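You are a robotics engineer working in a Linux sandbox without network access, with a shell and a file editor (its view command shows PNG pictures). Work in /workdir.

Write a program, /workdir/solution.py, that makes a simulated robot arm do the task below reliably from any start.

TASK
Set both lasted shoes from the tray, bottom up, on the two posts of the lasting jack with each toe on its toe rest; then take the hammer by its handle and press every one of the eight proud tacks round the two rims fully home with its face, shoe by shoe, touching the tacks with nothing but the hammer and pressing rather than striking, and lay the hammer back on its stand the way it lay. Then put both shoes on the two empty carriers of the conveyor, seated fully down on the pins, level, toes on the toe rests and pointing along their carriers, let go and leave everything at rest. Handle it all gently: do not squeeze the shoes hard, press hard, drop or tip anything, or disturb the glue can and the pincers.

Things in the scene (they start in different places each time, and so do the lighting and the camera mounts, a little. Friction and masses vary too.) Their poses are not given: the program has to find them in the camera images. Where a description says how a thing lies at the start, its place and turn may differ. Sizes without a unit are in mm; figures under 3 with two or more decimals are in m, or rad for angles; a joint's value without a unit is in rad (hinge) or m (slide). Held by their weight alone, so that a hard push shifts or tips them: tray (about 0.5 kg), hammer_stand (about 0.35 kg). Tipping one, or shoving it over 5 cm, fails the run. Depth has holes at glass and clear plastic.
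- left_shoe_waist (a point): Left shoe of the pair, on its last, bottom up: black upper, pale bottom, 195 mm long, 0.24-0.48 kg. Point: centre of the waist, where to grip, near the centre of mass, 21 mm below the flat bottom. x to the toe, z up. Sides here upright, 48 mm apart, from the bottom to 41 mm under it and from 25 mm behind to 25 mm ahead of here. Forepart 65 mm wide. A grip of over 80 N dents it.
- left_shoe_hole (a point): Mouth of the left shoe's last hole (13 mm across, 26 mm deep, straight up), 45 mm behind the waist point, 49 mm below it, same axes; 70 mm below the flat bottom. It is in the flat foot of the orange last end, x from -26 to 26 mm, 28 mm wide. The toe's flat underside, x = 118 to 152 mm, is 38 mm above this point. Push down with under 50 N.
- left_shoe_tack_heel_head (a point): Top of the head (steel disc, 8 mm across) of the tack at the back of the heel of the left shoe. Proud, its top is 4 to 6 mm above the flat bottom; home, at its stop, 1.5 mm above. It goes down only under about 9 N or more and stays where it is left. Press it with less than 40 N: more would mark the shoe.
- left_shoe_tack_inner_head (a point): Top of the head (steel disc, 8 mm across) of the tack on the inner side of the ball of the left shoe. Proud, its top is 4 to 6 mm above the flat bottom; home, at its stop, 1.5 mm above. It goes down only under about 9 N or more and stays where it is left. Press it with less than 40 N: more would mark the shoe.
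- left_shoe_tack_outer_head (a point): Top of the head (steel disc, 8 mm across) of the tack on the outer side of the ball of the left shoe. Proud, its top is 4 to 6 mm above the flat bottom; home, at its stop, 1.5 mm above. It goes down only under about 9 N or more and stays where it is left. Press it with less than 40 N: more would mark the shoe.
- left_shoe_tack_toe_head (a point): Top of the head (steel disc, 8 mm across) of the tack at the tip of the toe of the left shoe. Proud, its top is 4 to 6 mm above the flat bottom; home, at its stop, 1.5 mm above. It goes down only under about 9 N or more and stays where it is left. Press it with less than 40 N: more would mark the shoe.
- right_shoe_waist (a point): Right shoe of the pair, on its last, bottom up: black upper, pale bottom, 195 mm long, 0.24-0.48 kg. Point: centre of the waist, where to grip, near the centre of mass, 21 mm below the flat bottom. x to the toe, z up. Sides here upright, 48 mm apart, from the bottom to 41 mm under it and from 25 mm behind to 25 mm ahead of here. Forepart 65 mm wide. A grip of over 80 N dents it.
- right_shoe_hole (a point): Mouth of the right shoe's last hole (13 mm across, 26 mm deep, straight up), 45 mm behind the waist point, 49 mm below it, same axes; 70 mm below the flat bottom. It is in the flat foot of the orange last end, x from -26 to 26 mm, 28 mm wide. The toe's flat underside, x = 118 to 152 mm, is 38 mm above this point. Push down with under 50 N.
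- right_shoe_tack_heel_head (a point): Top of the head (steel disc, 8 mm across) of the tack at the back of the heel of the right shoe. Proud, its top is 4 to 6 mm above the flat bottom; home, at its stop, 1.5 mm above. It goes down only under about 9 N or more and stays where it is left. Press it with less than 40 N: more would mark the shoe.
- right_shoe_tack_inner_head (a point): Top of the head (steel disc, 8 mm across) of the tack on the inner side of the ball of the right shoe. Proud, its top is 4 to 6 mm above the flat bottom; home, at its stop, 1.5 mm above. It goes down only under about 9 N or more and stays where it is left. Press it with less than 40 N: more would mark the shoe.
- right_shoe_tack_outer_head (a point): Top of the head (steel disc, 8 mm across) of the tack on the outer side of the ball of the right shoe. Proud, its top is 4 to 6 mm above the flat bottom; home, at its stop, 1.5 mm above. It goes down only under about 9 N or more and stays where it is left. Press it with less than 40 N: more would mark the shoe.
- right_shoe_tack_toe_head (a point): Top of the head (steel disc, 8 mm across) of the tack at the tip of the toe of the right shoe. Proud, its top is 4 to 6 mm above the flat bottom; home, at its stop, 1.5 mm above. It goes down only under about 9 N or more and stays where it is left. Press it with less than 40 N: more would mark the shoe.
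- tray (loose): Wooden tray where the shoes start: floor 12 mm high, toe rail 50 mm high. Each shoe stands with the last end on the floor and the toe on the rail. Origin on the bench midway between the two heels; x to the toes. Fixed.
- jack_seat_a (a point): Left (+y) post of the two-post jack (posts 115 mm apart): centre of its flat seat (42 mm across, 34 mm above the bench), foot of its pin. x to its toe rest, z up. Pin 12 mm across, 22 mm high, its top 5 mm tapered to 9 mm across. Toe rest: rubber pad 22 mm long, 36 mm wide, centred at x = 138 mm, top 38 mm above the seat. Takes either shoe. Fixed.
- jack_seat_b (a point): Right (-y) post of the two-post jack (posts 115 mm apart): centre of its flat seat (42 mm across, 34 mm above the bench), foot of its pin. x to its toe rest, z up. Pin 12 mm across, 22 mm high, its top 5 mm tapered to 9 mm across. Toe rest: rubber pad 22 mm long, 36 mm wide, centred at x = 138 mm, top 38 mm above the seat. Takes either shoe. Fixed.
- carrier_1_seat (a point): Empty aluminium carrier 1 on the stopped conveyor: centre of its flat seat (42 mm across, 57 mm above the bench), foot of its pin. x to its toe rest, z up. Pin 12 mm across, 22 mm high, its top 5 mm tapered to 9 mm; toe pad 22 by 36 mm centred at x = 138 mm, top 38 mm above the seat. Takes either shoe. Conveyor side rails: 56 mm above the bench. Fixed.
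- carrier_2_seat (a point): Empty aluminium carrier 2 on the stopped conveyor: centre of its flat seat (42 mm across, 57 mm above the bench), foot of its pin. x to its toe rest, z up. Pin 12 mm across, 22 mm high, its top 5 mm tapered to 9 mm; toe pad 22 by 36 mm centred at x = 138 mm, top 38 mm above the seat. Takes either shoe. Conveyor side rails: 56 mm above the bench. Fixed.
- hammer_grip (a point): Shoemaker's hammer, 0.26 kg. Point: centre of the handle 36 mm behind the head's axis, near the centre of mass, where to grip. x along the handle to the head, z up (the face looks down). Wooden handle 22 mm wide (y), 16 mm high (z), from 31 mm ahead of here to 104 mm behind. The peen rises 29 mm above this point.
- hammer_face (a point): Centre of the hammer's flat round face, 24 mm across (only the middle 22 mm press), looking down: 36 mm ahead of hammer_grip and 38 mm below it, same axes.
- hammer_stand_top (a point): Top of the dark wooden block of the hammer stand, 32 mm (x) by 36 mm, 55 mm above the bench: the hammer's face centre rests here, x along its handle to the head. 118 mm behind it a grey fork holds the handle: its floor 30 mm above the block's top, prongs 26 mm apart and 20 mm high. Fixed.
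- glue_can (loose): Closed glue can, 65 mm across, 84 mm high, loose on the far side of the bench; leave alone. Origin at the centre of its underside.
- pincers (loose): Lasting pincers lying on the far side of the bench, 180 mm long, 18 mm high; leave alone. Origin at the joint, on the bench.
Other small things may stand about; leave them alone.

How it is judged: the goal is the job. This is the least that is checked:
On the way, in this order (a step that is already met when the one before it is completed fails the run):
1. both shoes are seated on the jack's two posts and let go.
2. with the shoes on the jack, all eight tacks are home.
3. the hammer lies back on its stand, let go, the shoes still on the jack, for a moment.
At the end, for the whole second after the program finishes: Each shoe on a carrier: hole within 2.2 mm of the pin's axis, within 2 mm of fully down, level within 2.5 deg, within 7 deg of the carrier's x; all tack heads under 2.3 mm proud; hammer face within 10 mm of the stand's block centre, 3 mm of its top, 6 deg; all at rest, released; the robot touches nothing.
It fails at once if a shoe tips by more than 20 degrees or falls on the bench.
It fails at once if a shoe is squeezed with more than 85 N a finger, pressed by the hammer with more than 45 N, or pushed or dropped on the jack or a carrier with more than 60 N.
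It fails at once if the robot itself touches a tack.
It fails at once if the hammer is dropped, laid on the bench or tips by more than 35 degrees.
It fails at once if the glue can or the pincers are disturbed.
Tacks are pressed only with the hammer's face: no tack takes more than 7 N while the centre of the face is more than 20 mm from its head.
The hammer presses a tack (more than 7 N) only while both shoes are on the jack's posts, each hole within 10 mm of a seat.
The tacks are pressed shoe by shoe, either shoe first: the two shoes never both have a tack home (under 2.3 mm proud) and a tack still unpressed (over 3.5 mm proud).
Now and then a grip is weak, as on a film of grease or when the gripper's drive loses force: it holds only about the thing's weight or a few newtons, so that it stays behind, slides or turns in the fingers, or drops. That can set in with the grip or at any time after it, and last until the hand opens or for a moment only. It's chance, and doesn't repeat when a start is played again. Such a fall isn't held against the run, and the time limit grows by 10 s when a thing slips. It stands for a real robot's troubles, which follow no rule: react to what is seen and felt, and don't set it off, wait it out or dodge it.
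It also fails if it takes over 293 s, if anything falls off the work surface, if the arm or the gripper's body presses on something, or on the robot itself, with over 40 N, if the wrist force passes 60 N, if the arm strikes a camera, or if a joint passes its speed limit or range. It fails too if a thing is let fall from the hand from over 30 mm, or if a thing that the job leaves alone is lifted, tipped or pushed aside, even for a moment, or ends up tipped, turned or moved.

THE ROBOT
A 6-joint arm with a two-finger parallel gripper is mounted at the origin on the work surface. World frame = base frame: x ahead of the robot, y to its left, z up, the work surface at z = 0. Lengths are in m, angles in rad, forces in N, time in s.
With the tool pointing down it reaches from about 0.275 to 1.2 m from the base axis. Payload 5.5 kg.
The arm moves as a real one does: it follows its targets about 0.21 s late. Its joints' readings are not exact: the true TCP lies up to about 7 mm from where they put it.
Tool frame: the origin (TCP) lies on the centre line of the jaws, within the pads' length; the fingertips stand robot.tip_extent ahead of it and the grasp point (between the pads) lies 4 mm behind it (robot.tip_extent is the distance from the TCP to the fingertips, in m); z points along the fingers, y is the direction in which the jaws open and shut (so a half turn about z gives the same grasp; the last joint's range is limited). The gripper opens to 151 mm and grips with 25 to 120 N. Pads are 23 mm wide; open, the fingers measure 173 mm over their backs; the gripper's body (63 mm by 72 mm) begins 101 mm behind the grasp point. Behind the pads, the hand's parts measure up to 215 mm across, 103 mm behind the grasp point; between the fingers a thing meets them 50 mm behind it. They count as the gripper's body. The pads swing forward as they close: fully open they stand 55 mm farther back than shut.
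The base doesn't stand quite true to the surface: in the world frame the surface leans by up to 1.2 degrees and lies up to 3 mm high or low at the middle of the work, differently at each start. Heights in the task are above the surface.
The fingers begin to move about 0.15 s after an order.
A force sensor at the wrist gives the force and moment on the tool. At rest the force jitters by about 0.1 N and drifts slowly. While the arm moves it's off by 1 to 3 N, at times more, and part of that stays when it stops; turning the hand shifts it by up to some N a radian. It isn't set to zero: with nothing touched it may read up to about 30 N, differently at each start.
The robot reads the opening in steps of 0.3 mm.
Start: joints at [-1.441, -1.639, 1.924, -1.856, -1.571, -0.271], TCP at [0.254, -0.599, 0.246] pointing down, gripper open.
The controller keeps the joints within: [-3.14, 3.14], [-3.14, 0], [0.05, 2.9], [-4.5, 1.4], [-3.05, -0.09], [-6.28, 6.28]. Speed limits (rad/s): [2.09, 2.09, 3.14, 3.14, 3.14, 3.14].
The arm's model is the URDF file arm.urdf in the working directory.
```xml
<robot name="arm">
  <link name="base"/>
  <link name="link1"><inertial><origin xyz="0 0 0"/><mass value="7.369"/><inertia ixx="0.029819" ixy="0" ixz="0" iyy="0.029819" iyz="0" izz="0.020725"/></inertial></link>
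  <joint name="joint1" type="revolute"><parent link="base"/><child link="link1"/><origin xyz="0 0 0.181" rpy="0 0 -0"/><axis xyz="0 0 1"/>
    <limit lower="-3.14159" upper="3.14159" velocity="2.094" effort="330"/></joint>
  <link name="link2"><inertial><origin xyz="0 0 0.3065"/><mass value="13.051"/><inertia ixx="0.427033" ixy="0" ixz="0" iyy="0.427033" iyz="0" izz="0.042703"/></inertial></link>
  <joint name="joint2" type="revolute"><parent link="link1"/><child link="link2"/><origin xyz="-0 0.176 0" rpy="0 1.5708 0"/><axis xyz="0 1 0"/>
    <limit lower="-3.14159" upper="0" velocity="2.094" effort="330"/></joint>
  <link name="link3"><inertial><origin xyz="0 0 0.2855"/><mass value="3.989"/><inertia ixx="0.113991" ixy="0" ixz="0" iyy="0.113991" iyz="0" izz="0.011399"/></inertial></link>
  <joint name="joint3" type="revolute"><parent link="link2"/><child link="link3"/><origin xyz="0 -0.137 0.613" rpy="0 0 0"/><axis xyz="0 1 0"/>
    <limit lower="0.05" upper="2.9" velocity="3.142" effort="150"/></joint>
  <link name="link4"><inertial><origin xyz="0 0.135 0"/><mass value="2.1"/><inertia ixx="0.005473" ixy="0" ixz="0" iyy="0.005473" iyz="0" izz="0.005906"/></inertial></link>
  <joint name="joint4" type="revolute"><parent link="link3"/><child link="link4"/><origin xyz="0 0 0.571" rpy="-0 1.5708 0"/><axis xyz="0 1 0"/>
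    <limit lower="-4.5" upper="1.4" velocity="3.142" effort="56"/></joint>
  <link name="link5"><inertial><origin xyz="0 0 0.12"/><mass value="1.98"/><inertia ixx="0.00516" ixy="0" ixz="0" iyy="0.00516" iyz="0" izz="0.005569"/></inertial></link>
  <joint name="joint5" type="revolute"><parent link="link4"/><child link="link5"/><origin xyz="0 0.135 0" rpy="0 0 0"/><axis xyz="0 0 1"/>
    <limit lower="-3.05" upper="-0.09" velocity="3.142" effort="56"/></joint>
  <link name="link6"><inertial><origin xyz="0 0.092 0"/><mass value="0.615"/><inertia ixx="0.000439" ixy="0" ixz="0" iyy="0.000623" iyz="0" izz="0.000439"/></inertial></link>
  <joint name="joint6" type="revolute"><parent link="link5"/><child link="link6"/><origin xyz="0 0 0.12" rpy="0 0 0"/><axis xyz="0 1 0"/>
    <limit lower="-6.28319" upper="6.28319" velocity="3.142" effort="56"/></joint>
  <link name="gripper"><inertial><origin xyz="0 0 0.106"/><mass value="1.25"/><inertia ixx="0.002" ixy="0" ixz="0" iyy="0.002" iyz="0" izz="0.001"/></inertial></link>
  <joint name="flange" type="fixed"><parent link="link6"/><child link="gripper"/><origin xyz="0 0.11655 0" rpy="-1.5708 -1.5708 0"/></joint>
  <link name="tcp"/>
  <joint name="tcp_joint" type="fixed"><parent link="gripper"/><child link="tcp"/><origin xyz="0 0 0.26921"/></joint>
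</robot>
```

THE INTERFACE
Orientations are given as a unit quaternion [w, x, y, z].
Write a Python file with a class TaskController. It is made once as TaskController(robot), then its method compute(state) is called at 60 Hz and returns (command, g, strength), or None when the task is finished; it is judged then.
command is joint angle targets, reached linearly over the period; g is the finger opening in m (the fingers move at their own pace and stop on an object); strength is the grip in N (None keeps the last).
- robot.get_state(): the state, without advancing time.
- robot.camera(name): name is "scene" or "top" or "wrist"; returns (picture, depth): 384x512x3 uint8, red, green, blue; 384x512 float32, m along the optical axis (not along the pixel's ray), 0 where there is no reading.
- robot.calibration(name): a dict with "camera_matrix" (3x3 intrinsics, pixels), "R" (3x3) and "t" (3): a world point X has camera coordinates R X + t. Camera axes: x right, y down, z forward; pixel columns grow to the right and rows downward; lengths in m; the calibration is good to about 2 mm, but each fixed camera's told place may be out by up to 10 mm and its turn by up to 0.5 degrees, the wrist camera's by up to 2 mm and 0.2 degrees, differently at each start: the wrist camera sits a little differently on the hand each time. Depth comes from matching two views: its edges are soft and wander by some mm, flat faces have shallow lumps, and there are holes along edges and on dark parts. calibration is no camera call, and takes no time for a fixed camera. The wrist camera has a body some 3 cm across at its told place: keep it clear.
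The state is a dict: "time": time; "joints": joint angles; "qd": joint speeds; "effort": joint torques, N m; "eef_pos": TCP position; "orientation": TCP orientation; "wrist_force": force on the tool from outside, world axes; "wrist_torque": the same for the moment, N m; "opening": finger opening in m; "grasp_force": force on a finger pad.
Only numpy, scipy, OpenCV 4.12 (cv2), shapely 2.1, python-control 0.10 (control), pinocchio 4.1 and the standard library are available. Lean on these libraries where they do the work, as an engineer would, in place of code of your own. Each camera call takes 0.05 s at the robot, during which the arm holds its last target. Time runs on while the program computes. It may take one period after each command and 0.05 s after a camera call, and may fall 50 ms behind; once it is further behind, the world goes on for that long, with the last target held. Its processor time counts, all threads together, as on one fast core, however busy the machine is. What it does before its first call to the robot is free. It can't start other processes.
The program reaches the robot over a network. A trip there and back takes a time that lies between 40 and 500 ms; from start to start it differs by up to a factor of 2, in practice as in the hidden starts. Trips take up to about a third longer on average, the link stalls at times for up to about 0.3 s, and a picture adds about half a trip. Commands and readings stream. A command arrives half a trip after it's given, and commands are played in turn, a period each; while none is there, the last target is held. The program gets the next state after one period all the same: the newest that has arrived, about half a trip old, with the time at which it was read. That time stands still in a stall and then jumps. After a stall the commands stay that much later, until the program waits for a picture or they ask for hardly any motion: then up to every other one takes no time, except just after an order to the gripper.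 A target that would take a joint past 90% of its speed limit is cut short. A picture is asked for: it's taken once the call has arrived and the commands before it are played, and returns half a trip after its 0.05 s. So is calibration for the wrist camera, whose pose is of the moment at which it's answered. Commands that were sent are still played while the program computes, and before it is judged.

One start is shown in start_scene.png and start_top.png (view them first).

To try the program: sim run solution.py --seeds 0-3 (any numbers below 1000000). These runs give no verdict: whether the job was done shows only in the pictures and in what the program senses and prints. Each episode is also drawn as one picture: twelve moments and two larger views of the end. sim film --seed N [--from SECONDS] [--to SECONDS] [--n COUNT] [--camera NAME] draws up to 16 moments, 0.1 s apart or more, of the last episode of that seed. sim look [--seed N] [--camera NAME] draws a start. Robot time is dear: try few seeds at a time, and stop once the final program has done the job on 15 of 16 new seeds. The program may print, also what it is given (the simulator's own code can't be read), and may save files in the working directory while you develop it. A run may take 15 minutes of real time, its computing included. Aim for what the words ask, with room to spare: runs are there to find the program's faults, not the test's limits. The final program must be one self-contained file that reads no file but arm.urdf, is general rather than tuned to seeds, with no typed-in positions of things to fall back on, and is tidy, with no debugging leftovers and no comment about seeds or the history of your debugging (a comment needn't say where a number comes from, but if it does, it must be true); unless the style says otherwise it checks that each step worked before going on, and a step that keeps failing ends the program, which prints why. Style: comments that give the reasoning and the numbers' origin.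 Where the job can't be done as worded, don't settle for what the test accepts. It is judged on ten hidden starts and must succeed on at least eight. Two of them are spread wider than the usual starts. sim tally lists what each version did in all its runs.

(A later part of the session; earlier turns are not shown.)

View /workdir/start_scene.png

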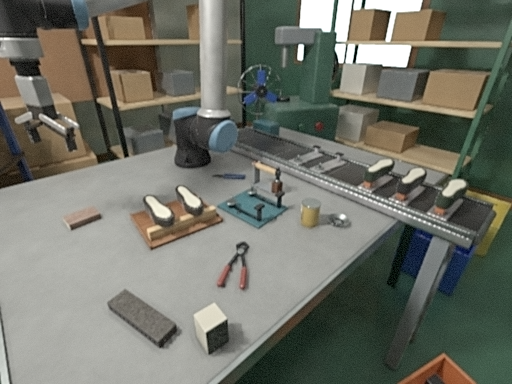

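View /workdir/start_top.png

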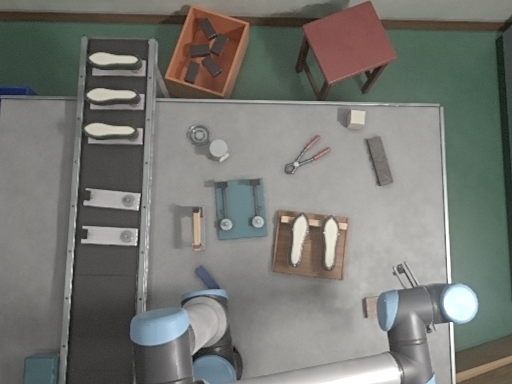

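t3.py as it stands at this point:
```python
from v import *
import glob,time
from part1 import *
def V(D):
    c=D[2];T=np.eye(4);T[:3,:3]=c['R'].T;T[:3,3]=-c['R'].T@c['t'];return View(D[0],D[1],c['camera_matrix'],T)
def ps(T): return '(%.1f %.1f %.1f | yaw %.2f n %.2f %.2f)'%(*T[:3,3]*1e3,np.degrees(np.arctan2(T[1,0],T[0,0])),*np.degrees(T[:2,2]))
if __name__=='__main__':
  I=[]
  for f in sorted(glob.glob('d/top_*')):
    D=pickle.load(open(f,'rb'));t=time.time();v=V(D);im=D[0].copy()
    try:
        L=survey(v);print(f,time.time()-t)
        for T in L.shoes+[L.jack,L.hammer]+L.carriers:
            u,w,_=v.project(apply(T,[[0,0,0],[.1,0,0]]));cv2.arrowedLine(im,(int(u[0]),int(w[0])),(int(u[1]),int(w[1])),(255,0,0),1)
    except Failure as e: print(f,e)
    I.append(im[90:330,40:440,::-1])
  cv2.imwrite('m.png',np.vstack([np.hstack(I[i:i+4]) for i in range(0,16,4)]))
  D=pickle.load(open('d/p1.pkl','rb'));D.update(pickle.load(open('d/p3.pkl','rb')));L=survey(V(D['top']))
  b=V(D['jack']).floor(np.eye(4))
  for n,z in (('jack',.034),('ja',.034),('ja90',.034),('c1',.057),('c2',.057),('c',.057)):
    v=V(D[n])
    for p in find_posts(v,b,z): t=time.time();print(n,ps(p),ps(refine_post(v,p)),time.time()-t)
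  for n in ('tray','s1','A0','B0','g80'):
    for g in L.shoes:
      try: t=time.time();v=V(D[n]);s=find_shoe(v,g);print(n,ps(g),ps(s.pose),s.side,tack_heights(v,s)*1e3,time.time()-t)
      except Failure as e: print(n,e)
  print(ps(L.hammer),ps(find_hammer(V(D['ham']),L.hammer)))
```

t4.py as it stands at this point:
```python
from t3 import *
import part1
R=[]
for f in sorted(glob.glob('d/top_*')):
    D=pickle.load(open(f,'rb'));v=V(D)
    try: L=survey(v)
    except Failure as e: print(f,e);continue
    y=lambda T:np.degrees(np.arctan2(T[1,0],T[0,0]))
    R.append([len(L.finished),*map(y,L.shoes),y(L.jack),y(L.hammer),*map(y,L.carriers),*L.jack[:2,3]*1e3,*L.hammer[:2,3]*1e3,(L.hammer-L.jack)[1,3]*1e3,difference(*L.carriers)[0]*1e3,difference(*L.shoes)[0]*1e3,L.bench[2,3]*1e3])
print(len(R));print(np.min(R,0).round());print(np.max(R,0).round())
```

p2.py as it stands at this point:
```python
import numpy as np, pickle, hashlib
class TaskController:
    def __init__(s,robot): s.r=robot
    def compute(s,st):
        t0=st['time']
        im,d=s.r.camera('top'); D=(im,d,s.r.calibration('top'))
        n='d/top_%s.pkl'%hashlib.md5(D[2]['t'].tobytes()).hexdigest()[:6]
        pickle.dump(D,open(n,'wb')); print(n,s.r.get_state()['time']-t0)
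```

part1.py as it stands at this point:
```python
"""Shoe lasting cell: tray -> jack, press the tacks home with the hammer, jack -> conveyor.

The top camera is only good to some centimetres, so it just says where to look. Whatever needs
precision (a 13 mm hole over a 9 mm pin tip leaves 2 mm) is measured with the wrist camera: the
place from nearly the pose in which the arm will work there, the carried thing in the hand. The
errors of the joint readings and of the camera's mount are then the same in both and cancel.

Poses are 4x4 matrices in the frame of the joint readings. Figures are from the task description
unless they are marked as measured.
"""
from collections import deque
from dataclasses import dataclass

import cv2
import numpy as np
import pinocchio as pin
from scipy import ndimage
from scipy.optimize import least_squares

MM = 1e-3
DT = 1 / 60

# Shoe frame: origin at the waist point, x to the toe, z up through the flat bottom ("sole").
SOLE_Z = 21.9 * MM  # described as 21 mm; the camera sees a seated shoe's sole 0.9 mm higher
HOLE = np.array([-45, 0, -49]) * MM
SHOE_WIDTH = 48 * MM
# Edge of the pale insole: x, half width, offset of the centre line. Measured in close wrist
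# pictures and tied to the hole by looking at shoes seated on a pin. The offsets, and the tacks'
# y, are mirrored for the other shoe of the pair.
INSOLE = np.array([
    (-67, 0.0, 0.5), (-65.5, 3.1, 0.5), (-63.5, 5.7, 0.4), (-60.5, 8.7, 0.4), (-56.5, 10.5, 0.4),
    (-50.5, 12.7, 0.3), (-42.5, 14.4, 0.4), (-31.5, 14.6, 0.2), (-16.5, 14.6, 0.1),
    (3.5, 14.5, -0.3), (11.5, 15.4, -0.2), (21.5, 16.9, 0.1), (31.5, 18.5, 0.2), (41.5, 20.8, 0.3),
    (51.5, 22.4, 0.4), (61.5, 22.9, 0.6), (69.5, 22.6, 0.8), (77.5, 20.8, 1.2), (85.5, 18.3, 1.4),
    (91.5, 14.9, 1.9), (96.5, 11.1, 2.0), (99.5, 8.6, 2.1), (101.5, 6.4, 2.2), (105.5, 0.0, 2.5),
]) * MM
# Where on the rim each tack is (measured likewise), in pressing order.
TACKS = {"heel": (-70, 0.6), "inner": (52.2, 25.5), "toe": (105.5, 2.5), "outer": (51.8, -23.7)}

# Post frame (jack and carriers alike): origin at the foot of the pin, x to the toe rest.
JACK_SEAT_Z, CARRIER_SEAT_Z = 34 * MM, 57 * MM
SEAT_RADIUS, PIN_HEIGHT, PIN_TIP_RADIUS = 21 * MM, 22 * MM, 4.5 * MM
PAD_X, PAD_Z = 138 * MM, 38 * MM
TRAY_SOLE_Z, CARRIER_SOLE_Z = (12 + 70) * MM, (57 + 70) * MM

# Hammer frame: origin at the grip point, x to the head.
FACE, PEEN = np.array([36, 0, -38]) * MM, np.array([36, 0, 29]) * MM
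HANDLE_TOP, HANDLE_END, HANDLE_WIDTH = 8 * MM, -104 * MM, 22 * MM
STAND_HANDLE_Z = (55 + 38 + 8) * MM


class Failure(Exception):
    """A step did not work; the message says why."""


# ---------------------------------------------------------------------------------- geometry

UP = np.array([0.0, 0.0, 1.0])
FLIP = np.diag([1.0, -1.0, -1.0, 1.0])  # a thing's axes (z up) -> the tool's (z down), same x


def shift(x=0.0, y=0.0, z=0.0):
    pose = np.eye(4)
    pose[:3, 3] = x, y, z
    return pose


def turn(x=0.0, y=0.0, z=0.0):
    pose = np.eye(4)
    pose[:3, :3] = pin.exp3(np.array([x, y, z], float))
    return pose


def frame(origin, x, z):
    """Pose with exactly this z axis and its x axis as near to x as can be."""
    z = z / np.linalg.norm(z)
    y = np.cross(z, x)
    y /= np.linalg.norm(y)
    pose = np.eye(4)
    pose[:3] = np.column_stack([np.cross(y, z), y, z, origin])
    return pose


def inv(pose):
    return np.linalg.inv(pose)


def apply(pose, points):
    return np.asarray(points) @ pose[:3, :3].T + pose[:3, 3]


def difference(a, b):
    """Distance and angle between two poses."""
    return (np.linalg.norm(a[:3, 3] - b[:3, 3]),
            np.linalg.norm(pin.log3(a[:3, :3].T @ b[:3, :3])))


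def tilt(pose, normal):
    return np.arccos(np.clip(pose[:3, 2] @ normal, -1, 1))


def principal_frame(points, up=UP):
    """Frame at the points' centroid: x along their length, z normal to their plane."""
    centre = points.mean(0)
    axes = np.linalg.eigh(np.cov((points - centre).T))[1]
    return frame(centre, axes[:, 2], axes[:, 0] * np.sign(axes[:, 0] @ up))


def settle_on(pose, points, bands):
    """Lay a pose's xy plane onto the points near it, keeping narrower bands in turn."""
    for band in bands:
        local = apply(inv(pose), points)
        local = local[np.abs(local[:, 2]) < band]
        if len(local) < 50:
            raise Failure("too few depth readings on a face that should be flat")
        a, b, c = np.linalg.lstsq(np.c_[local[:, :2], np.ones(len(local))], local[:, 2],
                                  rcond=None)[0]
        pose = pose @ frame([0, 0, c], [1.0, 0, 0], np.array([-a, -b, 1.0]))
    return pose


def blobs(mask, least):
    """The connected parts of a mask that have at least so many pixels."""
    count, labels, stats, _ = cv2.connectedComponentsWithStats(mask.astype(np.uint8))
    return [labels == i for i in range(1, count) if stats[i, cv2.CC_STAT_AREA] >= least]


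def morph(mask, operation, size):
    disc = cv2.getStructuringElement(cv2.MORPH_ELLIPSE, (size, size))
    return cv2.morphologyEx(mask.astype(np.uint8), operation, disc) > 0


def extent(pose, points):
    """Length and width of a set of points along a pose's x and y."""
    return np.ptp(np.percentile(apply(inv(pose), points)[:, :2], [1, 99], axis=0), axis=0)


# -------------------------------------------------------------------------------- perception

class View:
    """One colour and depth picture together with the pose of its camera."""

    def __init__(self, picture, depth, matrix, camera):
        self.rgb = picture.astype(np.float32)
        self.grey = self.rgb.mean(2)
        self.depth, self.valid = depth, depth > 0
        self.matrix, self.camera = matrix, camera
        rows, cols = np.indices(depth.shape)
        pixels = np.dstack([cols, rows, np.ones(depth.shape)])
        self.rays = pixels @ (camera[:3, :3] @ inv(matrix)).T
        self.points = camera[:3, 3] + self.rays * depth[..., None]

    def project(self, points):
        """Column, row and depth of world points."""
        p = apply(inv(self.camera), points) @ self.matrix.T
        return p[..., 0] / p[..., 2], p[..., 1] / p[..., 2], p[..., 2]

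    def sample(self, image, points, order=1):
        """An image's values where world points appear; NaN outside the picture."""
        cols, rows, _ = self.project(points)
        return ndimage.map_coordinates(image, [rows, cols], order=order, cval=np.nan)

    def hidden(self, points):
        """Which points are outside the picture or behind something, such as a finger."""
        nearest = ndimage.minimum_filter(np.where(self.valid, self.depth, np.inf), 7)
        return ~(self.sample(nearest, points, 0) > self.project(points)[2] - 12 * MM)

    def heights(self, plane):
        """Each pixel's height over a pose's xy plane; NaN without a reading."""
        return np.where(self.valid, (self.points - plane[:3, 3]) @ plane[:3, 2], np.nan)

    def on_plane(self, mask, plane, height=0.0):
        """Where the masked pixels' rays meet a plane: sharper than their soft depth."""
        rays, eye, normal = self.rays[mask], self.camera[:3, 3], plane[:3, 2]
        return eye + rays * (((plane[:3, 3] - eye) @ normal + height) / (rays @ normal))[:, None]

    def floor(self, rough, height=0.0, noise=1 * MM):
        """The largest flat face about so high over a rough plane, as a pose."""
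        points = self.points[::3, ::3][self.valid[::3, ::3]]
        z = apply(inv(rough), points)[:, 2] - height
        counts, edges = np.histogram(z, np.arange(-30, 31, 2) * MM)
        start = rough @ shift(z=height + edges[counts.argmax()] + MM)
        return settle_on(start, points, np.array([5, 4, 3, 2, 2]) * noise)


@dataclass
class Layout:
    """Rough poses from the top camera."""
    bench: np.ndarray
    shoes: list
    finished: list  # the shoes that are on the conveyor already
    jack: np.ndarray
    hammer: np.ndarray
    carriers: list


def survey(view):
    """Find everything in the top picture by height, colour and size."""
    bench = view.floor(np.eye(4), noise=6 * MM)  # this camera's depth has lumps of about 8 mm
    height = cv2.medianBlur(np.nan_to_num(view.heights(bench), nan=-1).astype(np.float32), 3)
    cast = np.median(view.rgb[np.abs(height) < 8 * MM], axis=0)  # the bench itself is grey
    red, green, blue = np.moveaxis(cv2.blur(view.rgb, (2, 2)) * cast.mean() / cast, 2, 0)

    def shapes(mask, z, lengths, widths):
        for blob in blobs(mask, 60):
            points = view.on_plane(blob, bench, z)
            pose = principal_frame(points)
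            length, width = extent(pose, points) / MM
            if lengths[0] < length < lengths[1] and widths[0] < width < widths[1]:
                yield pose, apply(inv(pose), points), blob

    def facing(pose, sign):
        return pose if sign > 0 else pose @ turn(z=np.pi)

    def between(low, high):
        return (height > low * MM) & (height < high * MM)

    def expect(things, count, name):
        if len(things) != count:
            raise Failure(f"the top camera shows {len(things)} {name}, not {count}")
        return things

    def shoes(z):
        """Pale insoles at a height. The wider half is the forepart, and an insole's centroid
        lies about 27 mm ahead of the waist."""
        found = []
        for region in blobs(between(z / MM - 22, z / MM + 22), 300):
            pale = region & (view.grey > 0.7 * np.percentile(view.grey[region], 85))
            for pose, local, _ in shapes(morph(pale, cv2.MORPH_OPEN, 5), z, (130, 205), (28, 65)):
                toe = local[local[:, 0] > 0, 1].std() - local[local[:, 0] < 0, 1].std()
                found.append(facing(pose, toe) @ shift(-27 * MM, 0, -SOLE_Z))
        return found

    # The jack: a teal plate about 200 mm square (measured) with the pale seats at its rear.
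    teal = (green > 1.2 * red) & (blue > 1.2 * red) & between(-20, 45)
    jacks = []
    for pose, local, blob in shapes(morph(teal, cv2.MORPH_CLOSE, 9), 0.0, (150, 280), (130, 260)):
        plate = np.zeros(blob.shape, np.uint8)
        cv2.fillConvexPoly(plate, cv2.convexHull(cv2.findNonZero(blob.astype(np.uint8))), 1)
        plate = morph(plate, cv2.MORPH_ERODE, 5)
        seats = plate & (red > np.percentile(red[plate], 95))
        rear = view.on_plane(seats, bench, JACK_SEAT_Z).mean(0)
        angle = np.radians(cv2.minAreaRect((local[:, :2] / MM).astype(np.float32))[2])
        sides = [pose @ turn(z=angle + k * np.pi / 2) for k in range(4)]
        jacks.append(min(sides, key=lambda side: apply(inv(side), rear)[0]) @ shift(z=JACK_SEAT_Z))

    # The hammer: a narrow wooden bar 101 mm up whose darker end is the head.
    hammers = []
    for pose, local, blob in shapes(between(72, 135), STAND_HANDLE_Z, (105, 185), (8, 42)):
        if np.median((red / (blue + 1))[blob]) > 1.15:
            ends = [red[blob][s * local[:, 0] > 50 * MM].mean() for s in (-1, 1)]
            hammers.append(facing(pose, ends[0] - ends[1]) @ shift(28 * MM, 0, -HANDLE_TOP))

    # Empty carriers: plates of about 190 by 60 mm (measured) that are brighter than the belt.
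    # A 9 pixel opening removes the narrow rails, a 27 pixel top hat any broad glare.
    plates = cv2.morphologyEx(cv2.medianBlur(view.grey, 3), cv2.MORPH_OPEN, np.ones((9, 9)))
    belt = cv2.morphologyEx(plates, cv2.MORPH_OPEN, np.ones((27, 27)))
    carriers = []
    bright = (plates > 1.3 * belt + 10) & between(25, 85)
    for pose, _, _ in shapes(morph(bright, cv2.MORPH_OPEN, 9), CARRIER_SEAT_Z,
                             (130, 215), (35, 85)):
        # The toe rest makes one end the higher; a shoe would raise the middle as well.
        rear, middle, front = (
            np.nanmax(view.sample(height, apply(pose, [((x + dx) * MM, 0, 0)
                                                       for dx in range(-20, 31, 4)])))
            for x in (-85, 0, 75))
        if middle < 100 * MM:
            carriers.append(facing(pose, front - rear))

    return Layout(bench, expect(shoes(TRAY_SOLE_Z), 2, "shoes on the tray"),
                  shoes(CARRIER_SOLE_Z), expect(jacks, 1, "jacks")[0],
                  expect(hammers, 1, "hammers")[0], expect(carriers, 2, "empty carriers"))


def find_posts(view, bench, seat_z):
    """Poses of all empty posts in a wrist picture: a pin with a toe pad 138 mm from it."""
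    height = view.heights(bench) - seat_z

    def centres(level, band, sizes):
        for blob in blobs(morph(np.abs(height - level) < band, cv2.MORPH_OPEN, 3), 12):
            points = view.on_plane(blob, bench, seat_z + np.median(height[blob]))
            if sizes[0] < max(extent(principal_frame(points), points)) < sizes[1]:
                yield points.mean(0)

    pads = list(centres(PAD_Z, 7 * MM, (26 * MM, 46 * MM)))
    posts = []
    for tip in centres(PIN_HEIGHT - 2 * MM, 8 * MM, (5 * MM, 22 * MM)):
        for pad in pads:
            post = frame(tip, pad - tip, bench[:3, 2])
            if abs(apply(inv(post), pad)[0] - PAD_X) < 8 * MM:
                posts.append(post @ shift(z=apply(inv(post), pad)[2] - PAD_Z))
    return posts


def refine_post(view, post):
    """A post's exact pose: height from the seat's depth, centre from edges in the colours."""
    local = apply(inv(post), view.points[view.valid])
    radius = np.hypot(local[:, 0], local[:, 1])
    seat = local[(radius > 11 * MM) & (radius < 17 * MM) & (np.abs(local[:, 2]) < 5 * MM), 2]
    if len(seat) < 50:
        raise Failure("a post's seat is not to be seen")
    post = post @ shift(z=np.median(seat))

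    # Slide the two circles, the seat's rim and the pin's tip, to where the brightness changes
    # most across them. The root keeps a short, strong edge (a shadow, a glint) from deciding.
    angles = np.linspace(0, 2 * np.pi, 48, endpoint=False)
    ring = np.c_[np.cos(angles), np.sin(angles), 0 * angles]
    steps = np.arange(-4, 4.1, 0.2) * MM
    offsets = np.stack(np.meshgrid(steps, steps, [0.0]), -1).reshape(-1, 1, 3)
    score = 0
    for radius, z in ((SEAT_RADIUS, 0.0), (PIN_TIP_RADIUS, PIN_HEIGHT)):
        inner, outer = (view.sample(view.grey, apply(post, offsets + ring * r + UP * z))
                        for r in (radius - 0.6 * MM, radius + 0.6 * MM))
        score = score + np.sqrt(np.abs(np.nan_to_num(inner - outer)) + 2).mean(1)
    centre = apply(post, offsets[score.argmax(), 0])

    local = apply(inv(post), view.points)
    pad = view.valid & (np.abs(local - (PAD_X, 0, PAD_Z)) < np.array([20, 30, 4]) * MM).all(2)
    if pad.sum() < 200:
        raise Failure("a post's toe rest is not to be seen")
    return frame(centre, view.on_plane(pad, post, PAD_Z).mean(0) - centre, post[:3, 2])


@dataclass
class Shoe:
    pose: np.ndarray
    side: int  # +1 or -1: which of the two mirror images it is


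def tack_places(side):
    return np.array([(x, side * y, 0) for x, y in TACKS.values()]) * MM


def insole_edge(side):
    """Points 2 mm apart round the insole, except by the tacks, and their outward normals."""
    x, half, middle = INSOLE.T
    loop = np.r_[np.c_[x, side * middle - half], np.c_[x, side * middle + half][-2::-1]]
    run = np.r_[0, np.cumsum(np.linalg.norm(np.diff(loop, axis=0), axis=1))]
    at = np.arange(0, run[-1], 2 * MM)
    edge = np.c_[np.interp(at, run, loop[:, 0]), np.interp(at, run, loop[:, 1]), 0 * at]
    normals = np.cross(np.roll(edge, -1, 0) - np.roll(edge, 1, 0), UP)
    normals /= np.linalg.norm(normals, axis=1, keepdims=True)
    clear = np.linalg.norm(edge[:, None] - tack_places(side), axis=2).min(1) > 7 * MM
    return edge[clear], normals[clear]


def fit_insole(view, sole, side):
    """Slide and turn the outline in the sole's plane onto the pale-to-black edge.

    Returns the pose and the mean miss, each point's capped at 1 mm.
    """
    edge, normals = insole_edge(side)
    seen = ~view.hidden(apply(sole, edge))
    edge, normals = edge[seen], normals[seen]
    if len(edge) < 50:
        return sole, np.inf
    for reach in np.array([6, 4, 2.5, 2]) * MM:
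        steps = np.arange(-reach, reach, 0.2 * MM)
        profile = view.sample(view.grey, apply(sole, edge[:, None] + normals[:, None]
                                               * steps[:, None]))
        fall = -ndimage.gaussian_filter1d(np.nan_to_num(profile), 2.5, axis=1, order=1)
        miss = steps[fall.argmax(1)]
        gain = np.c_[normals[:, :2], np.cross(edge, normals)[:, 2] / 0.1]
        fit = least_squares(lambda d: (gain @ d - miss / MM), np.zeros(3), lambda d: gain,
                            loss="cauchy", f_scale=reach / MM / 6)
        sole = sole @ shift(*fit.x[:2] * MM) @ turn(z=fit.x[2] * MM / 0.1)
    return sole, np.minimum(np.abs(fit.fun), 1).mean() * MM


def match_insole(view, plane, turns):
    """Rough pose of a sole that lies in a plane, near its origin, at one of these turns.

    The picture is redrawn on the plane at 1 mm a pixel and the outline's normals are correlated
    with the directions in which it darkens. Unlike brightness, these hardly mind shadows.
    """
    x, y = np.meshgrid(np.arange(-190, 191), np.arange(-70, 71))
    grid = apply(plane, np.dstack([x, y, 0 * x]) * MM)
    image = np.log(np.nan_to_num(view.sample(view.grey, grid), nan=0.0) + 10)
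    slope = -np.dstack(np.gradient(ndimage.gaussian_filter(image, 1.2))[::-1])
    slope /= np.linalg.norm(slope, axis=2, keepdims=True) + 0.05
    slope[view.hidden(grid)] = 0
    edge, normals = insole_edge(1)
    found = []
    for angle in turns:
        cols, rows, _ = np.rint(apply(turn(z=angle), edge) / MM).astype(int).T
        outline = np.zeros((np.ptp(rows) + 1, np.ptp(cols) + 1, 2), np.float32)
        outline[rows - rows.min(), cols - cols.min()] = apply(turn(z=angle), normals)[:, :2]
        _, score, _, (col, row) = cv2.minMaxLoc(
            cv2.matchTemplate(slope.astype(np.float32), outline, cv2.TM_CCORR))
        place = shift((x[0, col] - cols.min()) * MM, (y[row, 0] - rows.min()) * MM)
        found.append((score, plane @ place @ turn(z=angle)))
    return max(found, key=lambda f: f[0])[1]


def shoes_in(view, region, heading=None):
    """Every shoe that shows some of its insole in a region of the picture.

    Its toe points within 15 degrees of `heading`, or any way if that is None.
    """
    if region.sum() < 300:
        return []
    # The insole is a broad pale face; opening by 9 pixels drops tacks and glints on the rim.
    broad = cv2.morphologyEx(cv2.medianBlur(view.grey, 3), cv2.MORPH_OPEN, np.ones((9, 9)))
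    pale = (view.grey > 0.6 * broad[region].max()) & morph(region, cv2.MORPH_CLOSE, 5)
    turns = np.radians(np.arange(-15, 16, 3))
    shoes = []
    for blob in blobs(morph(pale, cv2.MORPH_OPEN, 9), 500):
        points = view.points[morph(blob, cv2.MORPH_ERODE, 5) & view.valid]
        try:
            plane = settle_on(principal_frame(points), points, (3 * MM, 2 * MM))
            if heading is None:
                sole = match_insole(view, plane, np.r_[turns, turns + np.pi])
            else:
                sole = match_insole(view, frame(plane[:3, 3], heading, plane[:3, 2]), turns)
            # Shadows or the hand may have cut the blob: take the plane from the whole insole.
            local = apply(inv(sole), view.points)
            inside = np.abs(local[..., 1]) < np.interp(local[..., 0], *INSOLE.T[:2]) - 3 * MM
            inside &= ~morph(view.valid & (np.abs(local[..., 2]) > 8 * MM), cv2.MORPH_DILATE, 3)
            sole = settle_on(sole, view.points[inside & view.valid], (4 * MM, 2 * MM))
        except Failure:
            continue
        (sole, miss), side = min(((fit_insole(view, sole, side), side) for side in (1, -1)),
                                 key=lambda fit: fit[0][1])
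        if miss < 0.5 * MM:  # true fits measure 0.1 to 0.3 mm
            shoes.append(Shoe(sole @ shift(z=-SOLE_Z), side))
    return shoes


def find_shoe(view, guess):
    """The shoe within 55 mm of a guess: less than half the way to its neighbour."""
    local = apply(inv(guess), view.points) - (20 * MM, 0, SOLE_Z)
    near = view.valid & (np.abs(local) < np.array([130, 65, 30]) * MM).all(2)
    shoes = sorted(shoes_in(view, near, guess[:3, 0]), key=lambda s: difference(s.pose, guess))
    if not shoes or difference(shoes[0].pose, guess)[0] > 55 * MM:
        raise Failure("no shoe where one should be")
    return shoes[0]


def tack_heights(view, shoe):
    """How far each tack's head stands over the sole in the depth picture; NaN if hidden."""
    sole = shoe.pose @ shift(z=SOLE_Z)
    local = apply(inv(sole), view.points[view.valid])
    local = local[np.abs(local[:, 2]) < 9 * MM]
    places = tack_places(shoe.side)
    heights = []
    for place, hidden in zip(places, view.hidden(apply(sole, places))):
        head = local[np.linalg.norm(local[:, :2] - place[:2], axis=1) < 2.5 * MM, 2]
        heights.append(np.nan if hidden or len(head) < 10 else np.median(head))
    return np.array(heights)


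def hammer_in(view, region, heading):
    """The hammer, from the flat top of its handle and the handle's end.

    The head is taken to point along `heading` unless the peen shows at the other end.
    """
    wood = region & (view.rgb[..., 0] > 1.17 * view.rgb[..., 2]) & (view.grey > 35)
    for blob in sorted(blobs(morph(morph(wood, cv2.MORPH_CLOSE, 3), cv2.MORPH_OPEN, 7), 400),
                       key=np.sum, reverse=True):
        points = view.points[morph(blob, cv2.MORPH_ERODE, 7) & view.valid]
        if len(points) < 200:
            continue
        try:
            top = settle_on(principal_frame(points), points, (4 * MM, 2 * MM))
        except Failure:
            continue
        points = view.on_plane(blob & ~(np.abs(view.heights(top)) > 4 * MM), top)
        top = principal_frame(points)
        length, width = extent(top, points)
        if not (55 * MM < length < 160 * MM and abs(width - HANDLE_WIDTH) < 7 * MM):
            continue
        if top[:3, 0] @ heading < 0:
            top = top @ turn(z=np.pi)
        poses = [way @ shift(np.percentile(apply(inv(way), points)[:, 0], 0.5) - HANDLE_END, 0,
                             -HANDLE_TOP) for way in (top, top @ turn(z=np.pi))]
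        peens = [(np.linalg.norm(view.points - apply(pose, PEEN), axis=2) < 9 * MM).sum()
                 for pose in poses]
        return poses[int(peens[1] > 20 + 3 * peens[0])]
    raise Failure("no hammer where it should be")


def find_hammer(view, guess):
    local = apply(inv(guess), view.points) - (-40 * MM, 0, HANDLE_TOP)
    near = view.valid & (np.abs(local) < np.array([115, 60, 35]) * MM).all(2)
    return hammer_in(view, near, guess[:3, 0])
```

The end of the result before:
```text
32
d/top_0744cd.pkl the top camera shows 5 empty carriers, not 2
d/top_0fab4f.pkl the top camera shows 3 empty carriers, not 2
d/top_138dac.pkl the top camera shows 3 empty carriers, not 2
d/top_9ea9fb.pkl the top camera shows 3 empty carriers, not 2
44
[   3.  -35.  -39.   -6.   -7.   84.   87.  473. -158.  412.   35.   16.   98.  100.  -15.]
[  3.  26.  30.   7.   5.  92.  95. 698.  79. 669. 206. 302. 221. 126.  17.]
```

```bash
cd /workdir; python - <<'E'
from t3 import *
f,a=plt.subplots(3,4,figsize=(22,14))
for k,n in enumerate(('0744cd','0fab4f','138dac','9ea9fb')):
    D=pickle.load(open('d/top_%s.pkl'%n,'rb'));v=V(D);b=v.floor(np.eye(4),noise=.006);h=v.heights(b);print(ps(b))
    plates = cv2.morphologyEx(cv2.medianBlur(v.grey, 3), cv2.MORPH_OPEN, np.ones((9, 9)))
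    belt = cv2.morphologyEx(plates, cv2.MORPH_OPEN, np.ones((27, 27)))
    a[0,k].imshow(D[0][30:330,50:350]);a[1,k].imshow(h[30:330,50:350],vmin=-.02,vmax=.13,cmap='turbo');a[2,k].imshow((((plates>1.3*belt+10)&(h>.025)&(h<.085)))[30:330,50:350])
plt.tight_layout();plt.savefig('m.png',dpi=80)
E
```

View /workdir/m.png

```text
(0.0 -0.1 -3.5 | yaw 0.01 n -0.50 0.97)
(-0.0 0.0 2.4 | yaw 0.00 n 0.20 -0.44)
(-0.0 0.0 10.8 | yaw 0.01 n 0.86 -0.54)
(-0.0 -0.0 2.1 | yaw -0.00 n 0.78 0.36)
```

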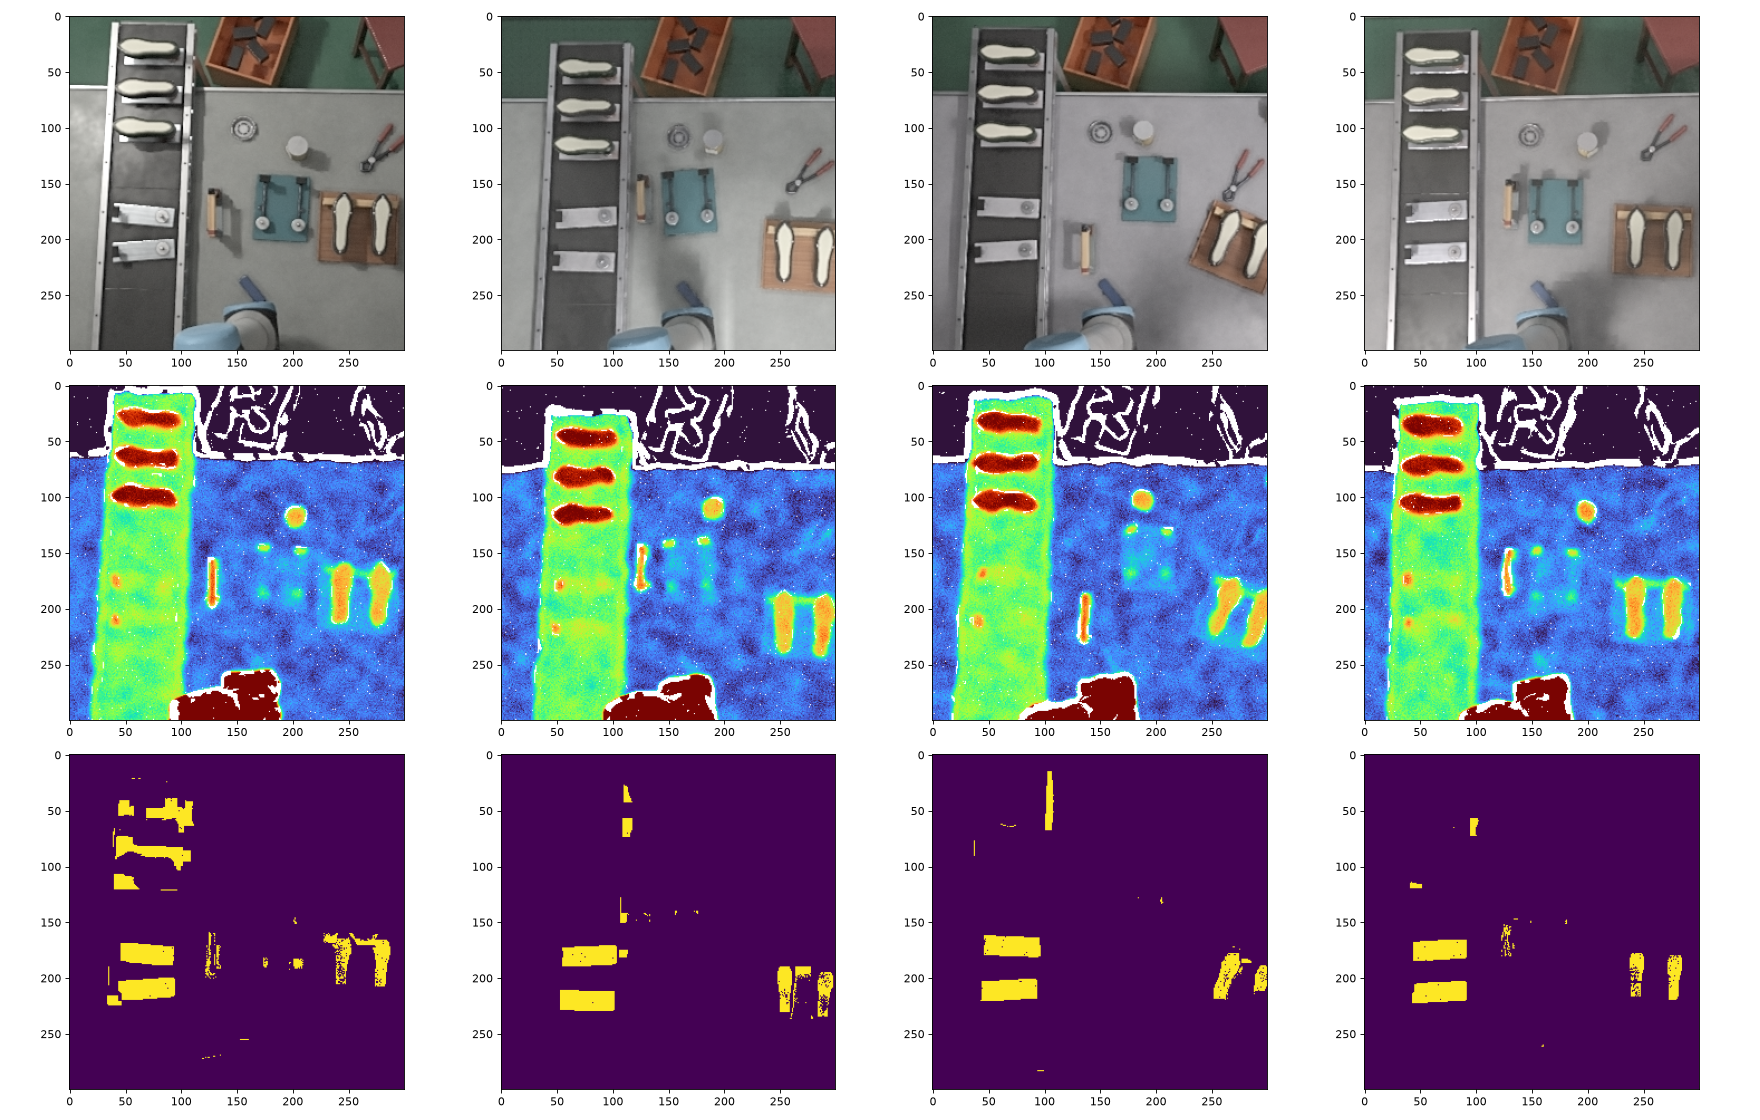

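```bash
cd /workdir; python - <<'E'
s=open('part1.py').read()
a=s.index("    # Empty carriers: plates"); b=s.index("    return Layout(")
s=s[:a]+s[b:]
s=s.replace('''expect(carriers, 2, "empty carriers"))''','''
                  expect(empty_carriers(view, bench, height), 2, "empty carriers"))''').replace('"hammers")[0], \n','"hammers")[0],\n')
s=s.replace('''def survey(view):''','''def empty_carriers(view, bench, height):
    """Centres of the two plates (190 by 60 mm, measured) that stand out most from the belt.

    A plate is a bar at the seats' height with darker belt along both its sides. Shoes are too
    high for that, the conveyor's rails too narrow, and glare on the belt too broad.
    """
    cell = 5 * MM
    x, y = np.meshgrid(*2 * [np.arange(-1.2, 1.2, cell)])  # the arm's reach
    grid = apply(bench, np.dstack([x, y, 0 * x + CARRIER_SEAT_Z]))
    light, z = np.log(view.sample(view.grey, grid) + 10), view.sample(height, grid, 0) / MM
    plate = np.where((z > 32) & (z < 78), light, 0).astype(np.float32)
    belt = np.where((z > 22) & (z < 72), light, np.log(265)).astype(np.float32)
    u, v = np.meshgrid(*2 * [np.arange(-18, 19) * cell / MM])
    angles = np.radians(np.arange(0, 180, 6))
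    scores = []
    for angle in angles:
        along, side = u * np.cos(angle) + v * np.sin(angle), v * np.cos(angle) - u * np.sin(angle)
        bars = [(np.abs(along) < 70) & (np.abs(side - at) < half)
                for at, half in ((0, 24), (44, 7), (-44, 7))]
        middle, left, right = (cv2.filter2D(image, -1, bar / bar.sum())
                               for image, bar in zip((plate, belt, belt), bars))
        scores.append(middle - np.maximum(left, right))
    scores = np.array(scores)
    carriers = []
    while len(carriers) < 2 and scores.max() > 0.15:
        k, row, col = np.unravel_index(scores.argmax(), scores.shape)
        scores[:, np.hypot(x - x[row, col], y - y[row, col]) < 70 * MM] = 0
        pose = bench @ shift(x[row, col], y[row, col], CARRIER_SEAT_Z) @ turn(z=angles[k])
        # The toe rest makes one end the higher; it also kept the bar some 15 mm behind centre.
        ends = [np.nanmax(view.sample(height, apply(pose, [(sign * at * MM, 0, 0)
                                                           for at in range(55, 120, 4)])))
                for sign in (1, -1)]
        carriers.append(pose @ turn(z=np.pi * (ends[1] > ends[0])) @ shift(15 * MM))
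    return carriers


def survey(view):''')
open('part1.py','w').write(s)
s=open('part1.py').read().replace("        scores[:, np.hypot","        print(round(float(scores.max()),2),end=' ');scores[:, np.hypot").replace("    return carriers\n","    print('next',round(float(scores.max()),2),end='; ');return carriers\n")
open('/tmp/part1.py','w').write(s)
E
time python t4.py; cp t4.py t3.py v.py /tmp/; python /tmp/t4.py | head -1; python t3.py | head -1
```

View /workdir/m.png

```text
48
[   3.  -35.  -39.   -6.   -7.  -90.   84.  473. -158.  412.   35.   16.   85.  100.  -15.]
[  3.  26.  30.   7.   5.  96.  96. 698.  79. 669. 206. 302. 223. 126.  17.]
0.89 0.88 next 0.66; 0.74 0.61 next 0.25; 0.83 0.78 next 0.57; 0.77 0.72 next 0.35; 0.81 0.72 next 0.3; 0.81 0.8 next 0.33; 0.74 0.69 next 0.49; 0.85 0.78 next 0.6; 0.88 0.84 next 0.53; 0.73 0.68 next 0.42; 0.81 0.78 next 0.62; 0.77 0.77 next 0.34; 0.8 0.79 next 0.35; 0.82 0.8 next 0.61; 0.83 0.79 next 0.34; 0.69 0.69 next 0.45; 0.68 0.57 next 0.37; 0.71 0.68 next 0.46; 0.83 0.79 next 0.5; 0.87 0.8 next 0.41; 0.82 0.65 next 0.27; 0.86 0.86 next 0.54; 0.83 0.83 next 0.51; 0.81 0.77 next 0.39; 0.84 0.84 next 0.52; 0.77 0.76 next 0.22; 0.83 0.75 next 0.62; 0.79 0.77 next 0.49; 0.89 0.77 next 0.31; 0.93 0.89 next 0.39; 0.86 0.82 next 0.59; 0.55 0.54 next 0.2; 0.73 0.69 next 0.32; 0.61 0.59 next 0.23; 0.97 0.94 next 0.72; 0.8 0.66 next 0.38; 0.98 0.93 next 0.44; 0.86 0.85 next 0.59; 0.73 0.73 next 0.53; 0.77 0.76 next 0.57; 0.86 0.86 next 0.6; 0.83 0.79 next 0.48; 0.64 0.63 next 0.42; 0.81 0.81 next 0.38; 0.82 0.82 next 0.47; 0.75 0.74 next 0.28; 0.84 0.8 next 0.32; 0.88 0.86 next 0.58; 48
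d/top_00d88b.pkl 1.0835442543029785

real	0m55.249s
user	0m55.439s
sys	0m0.690s
```

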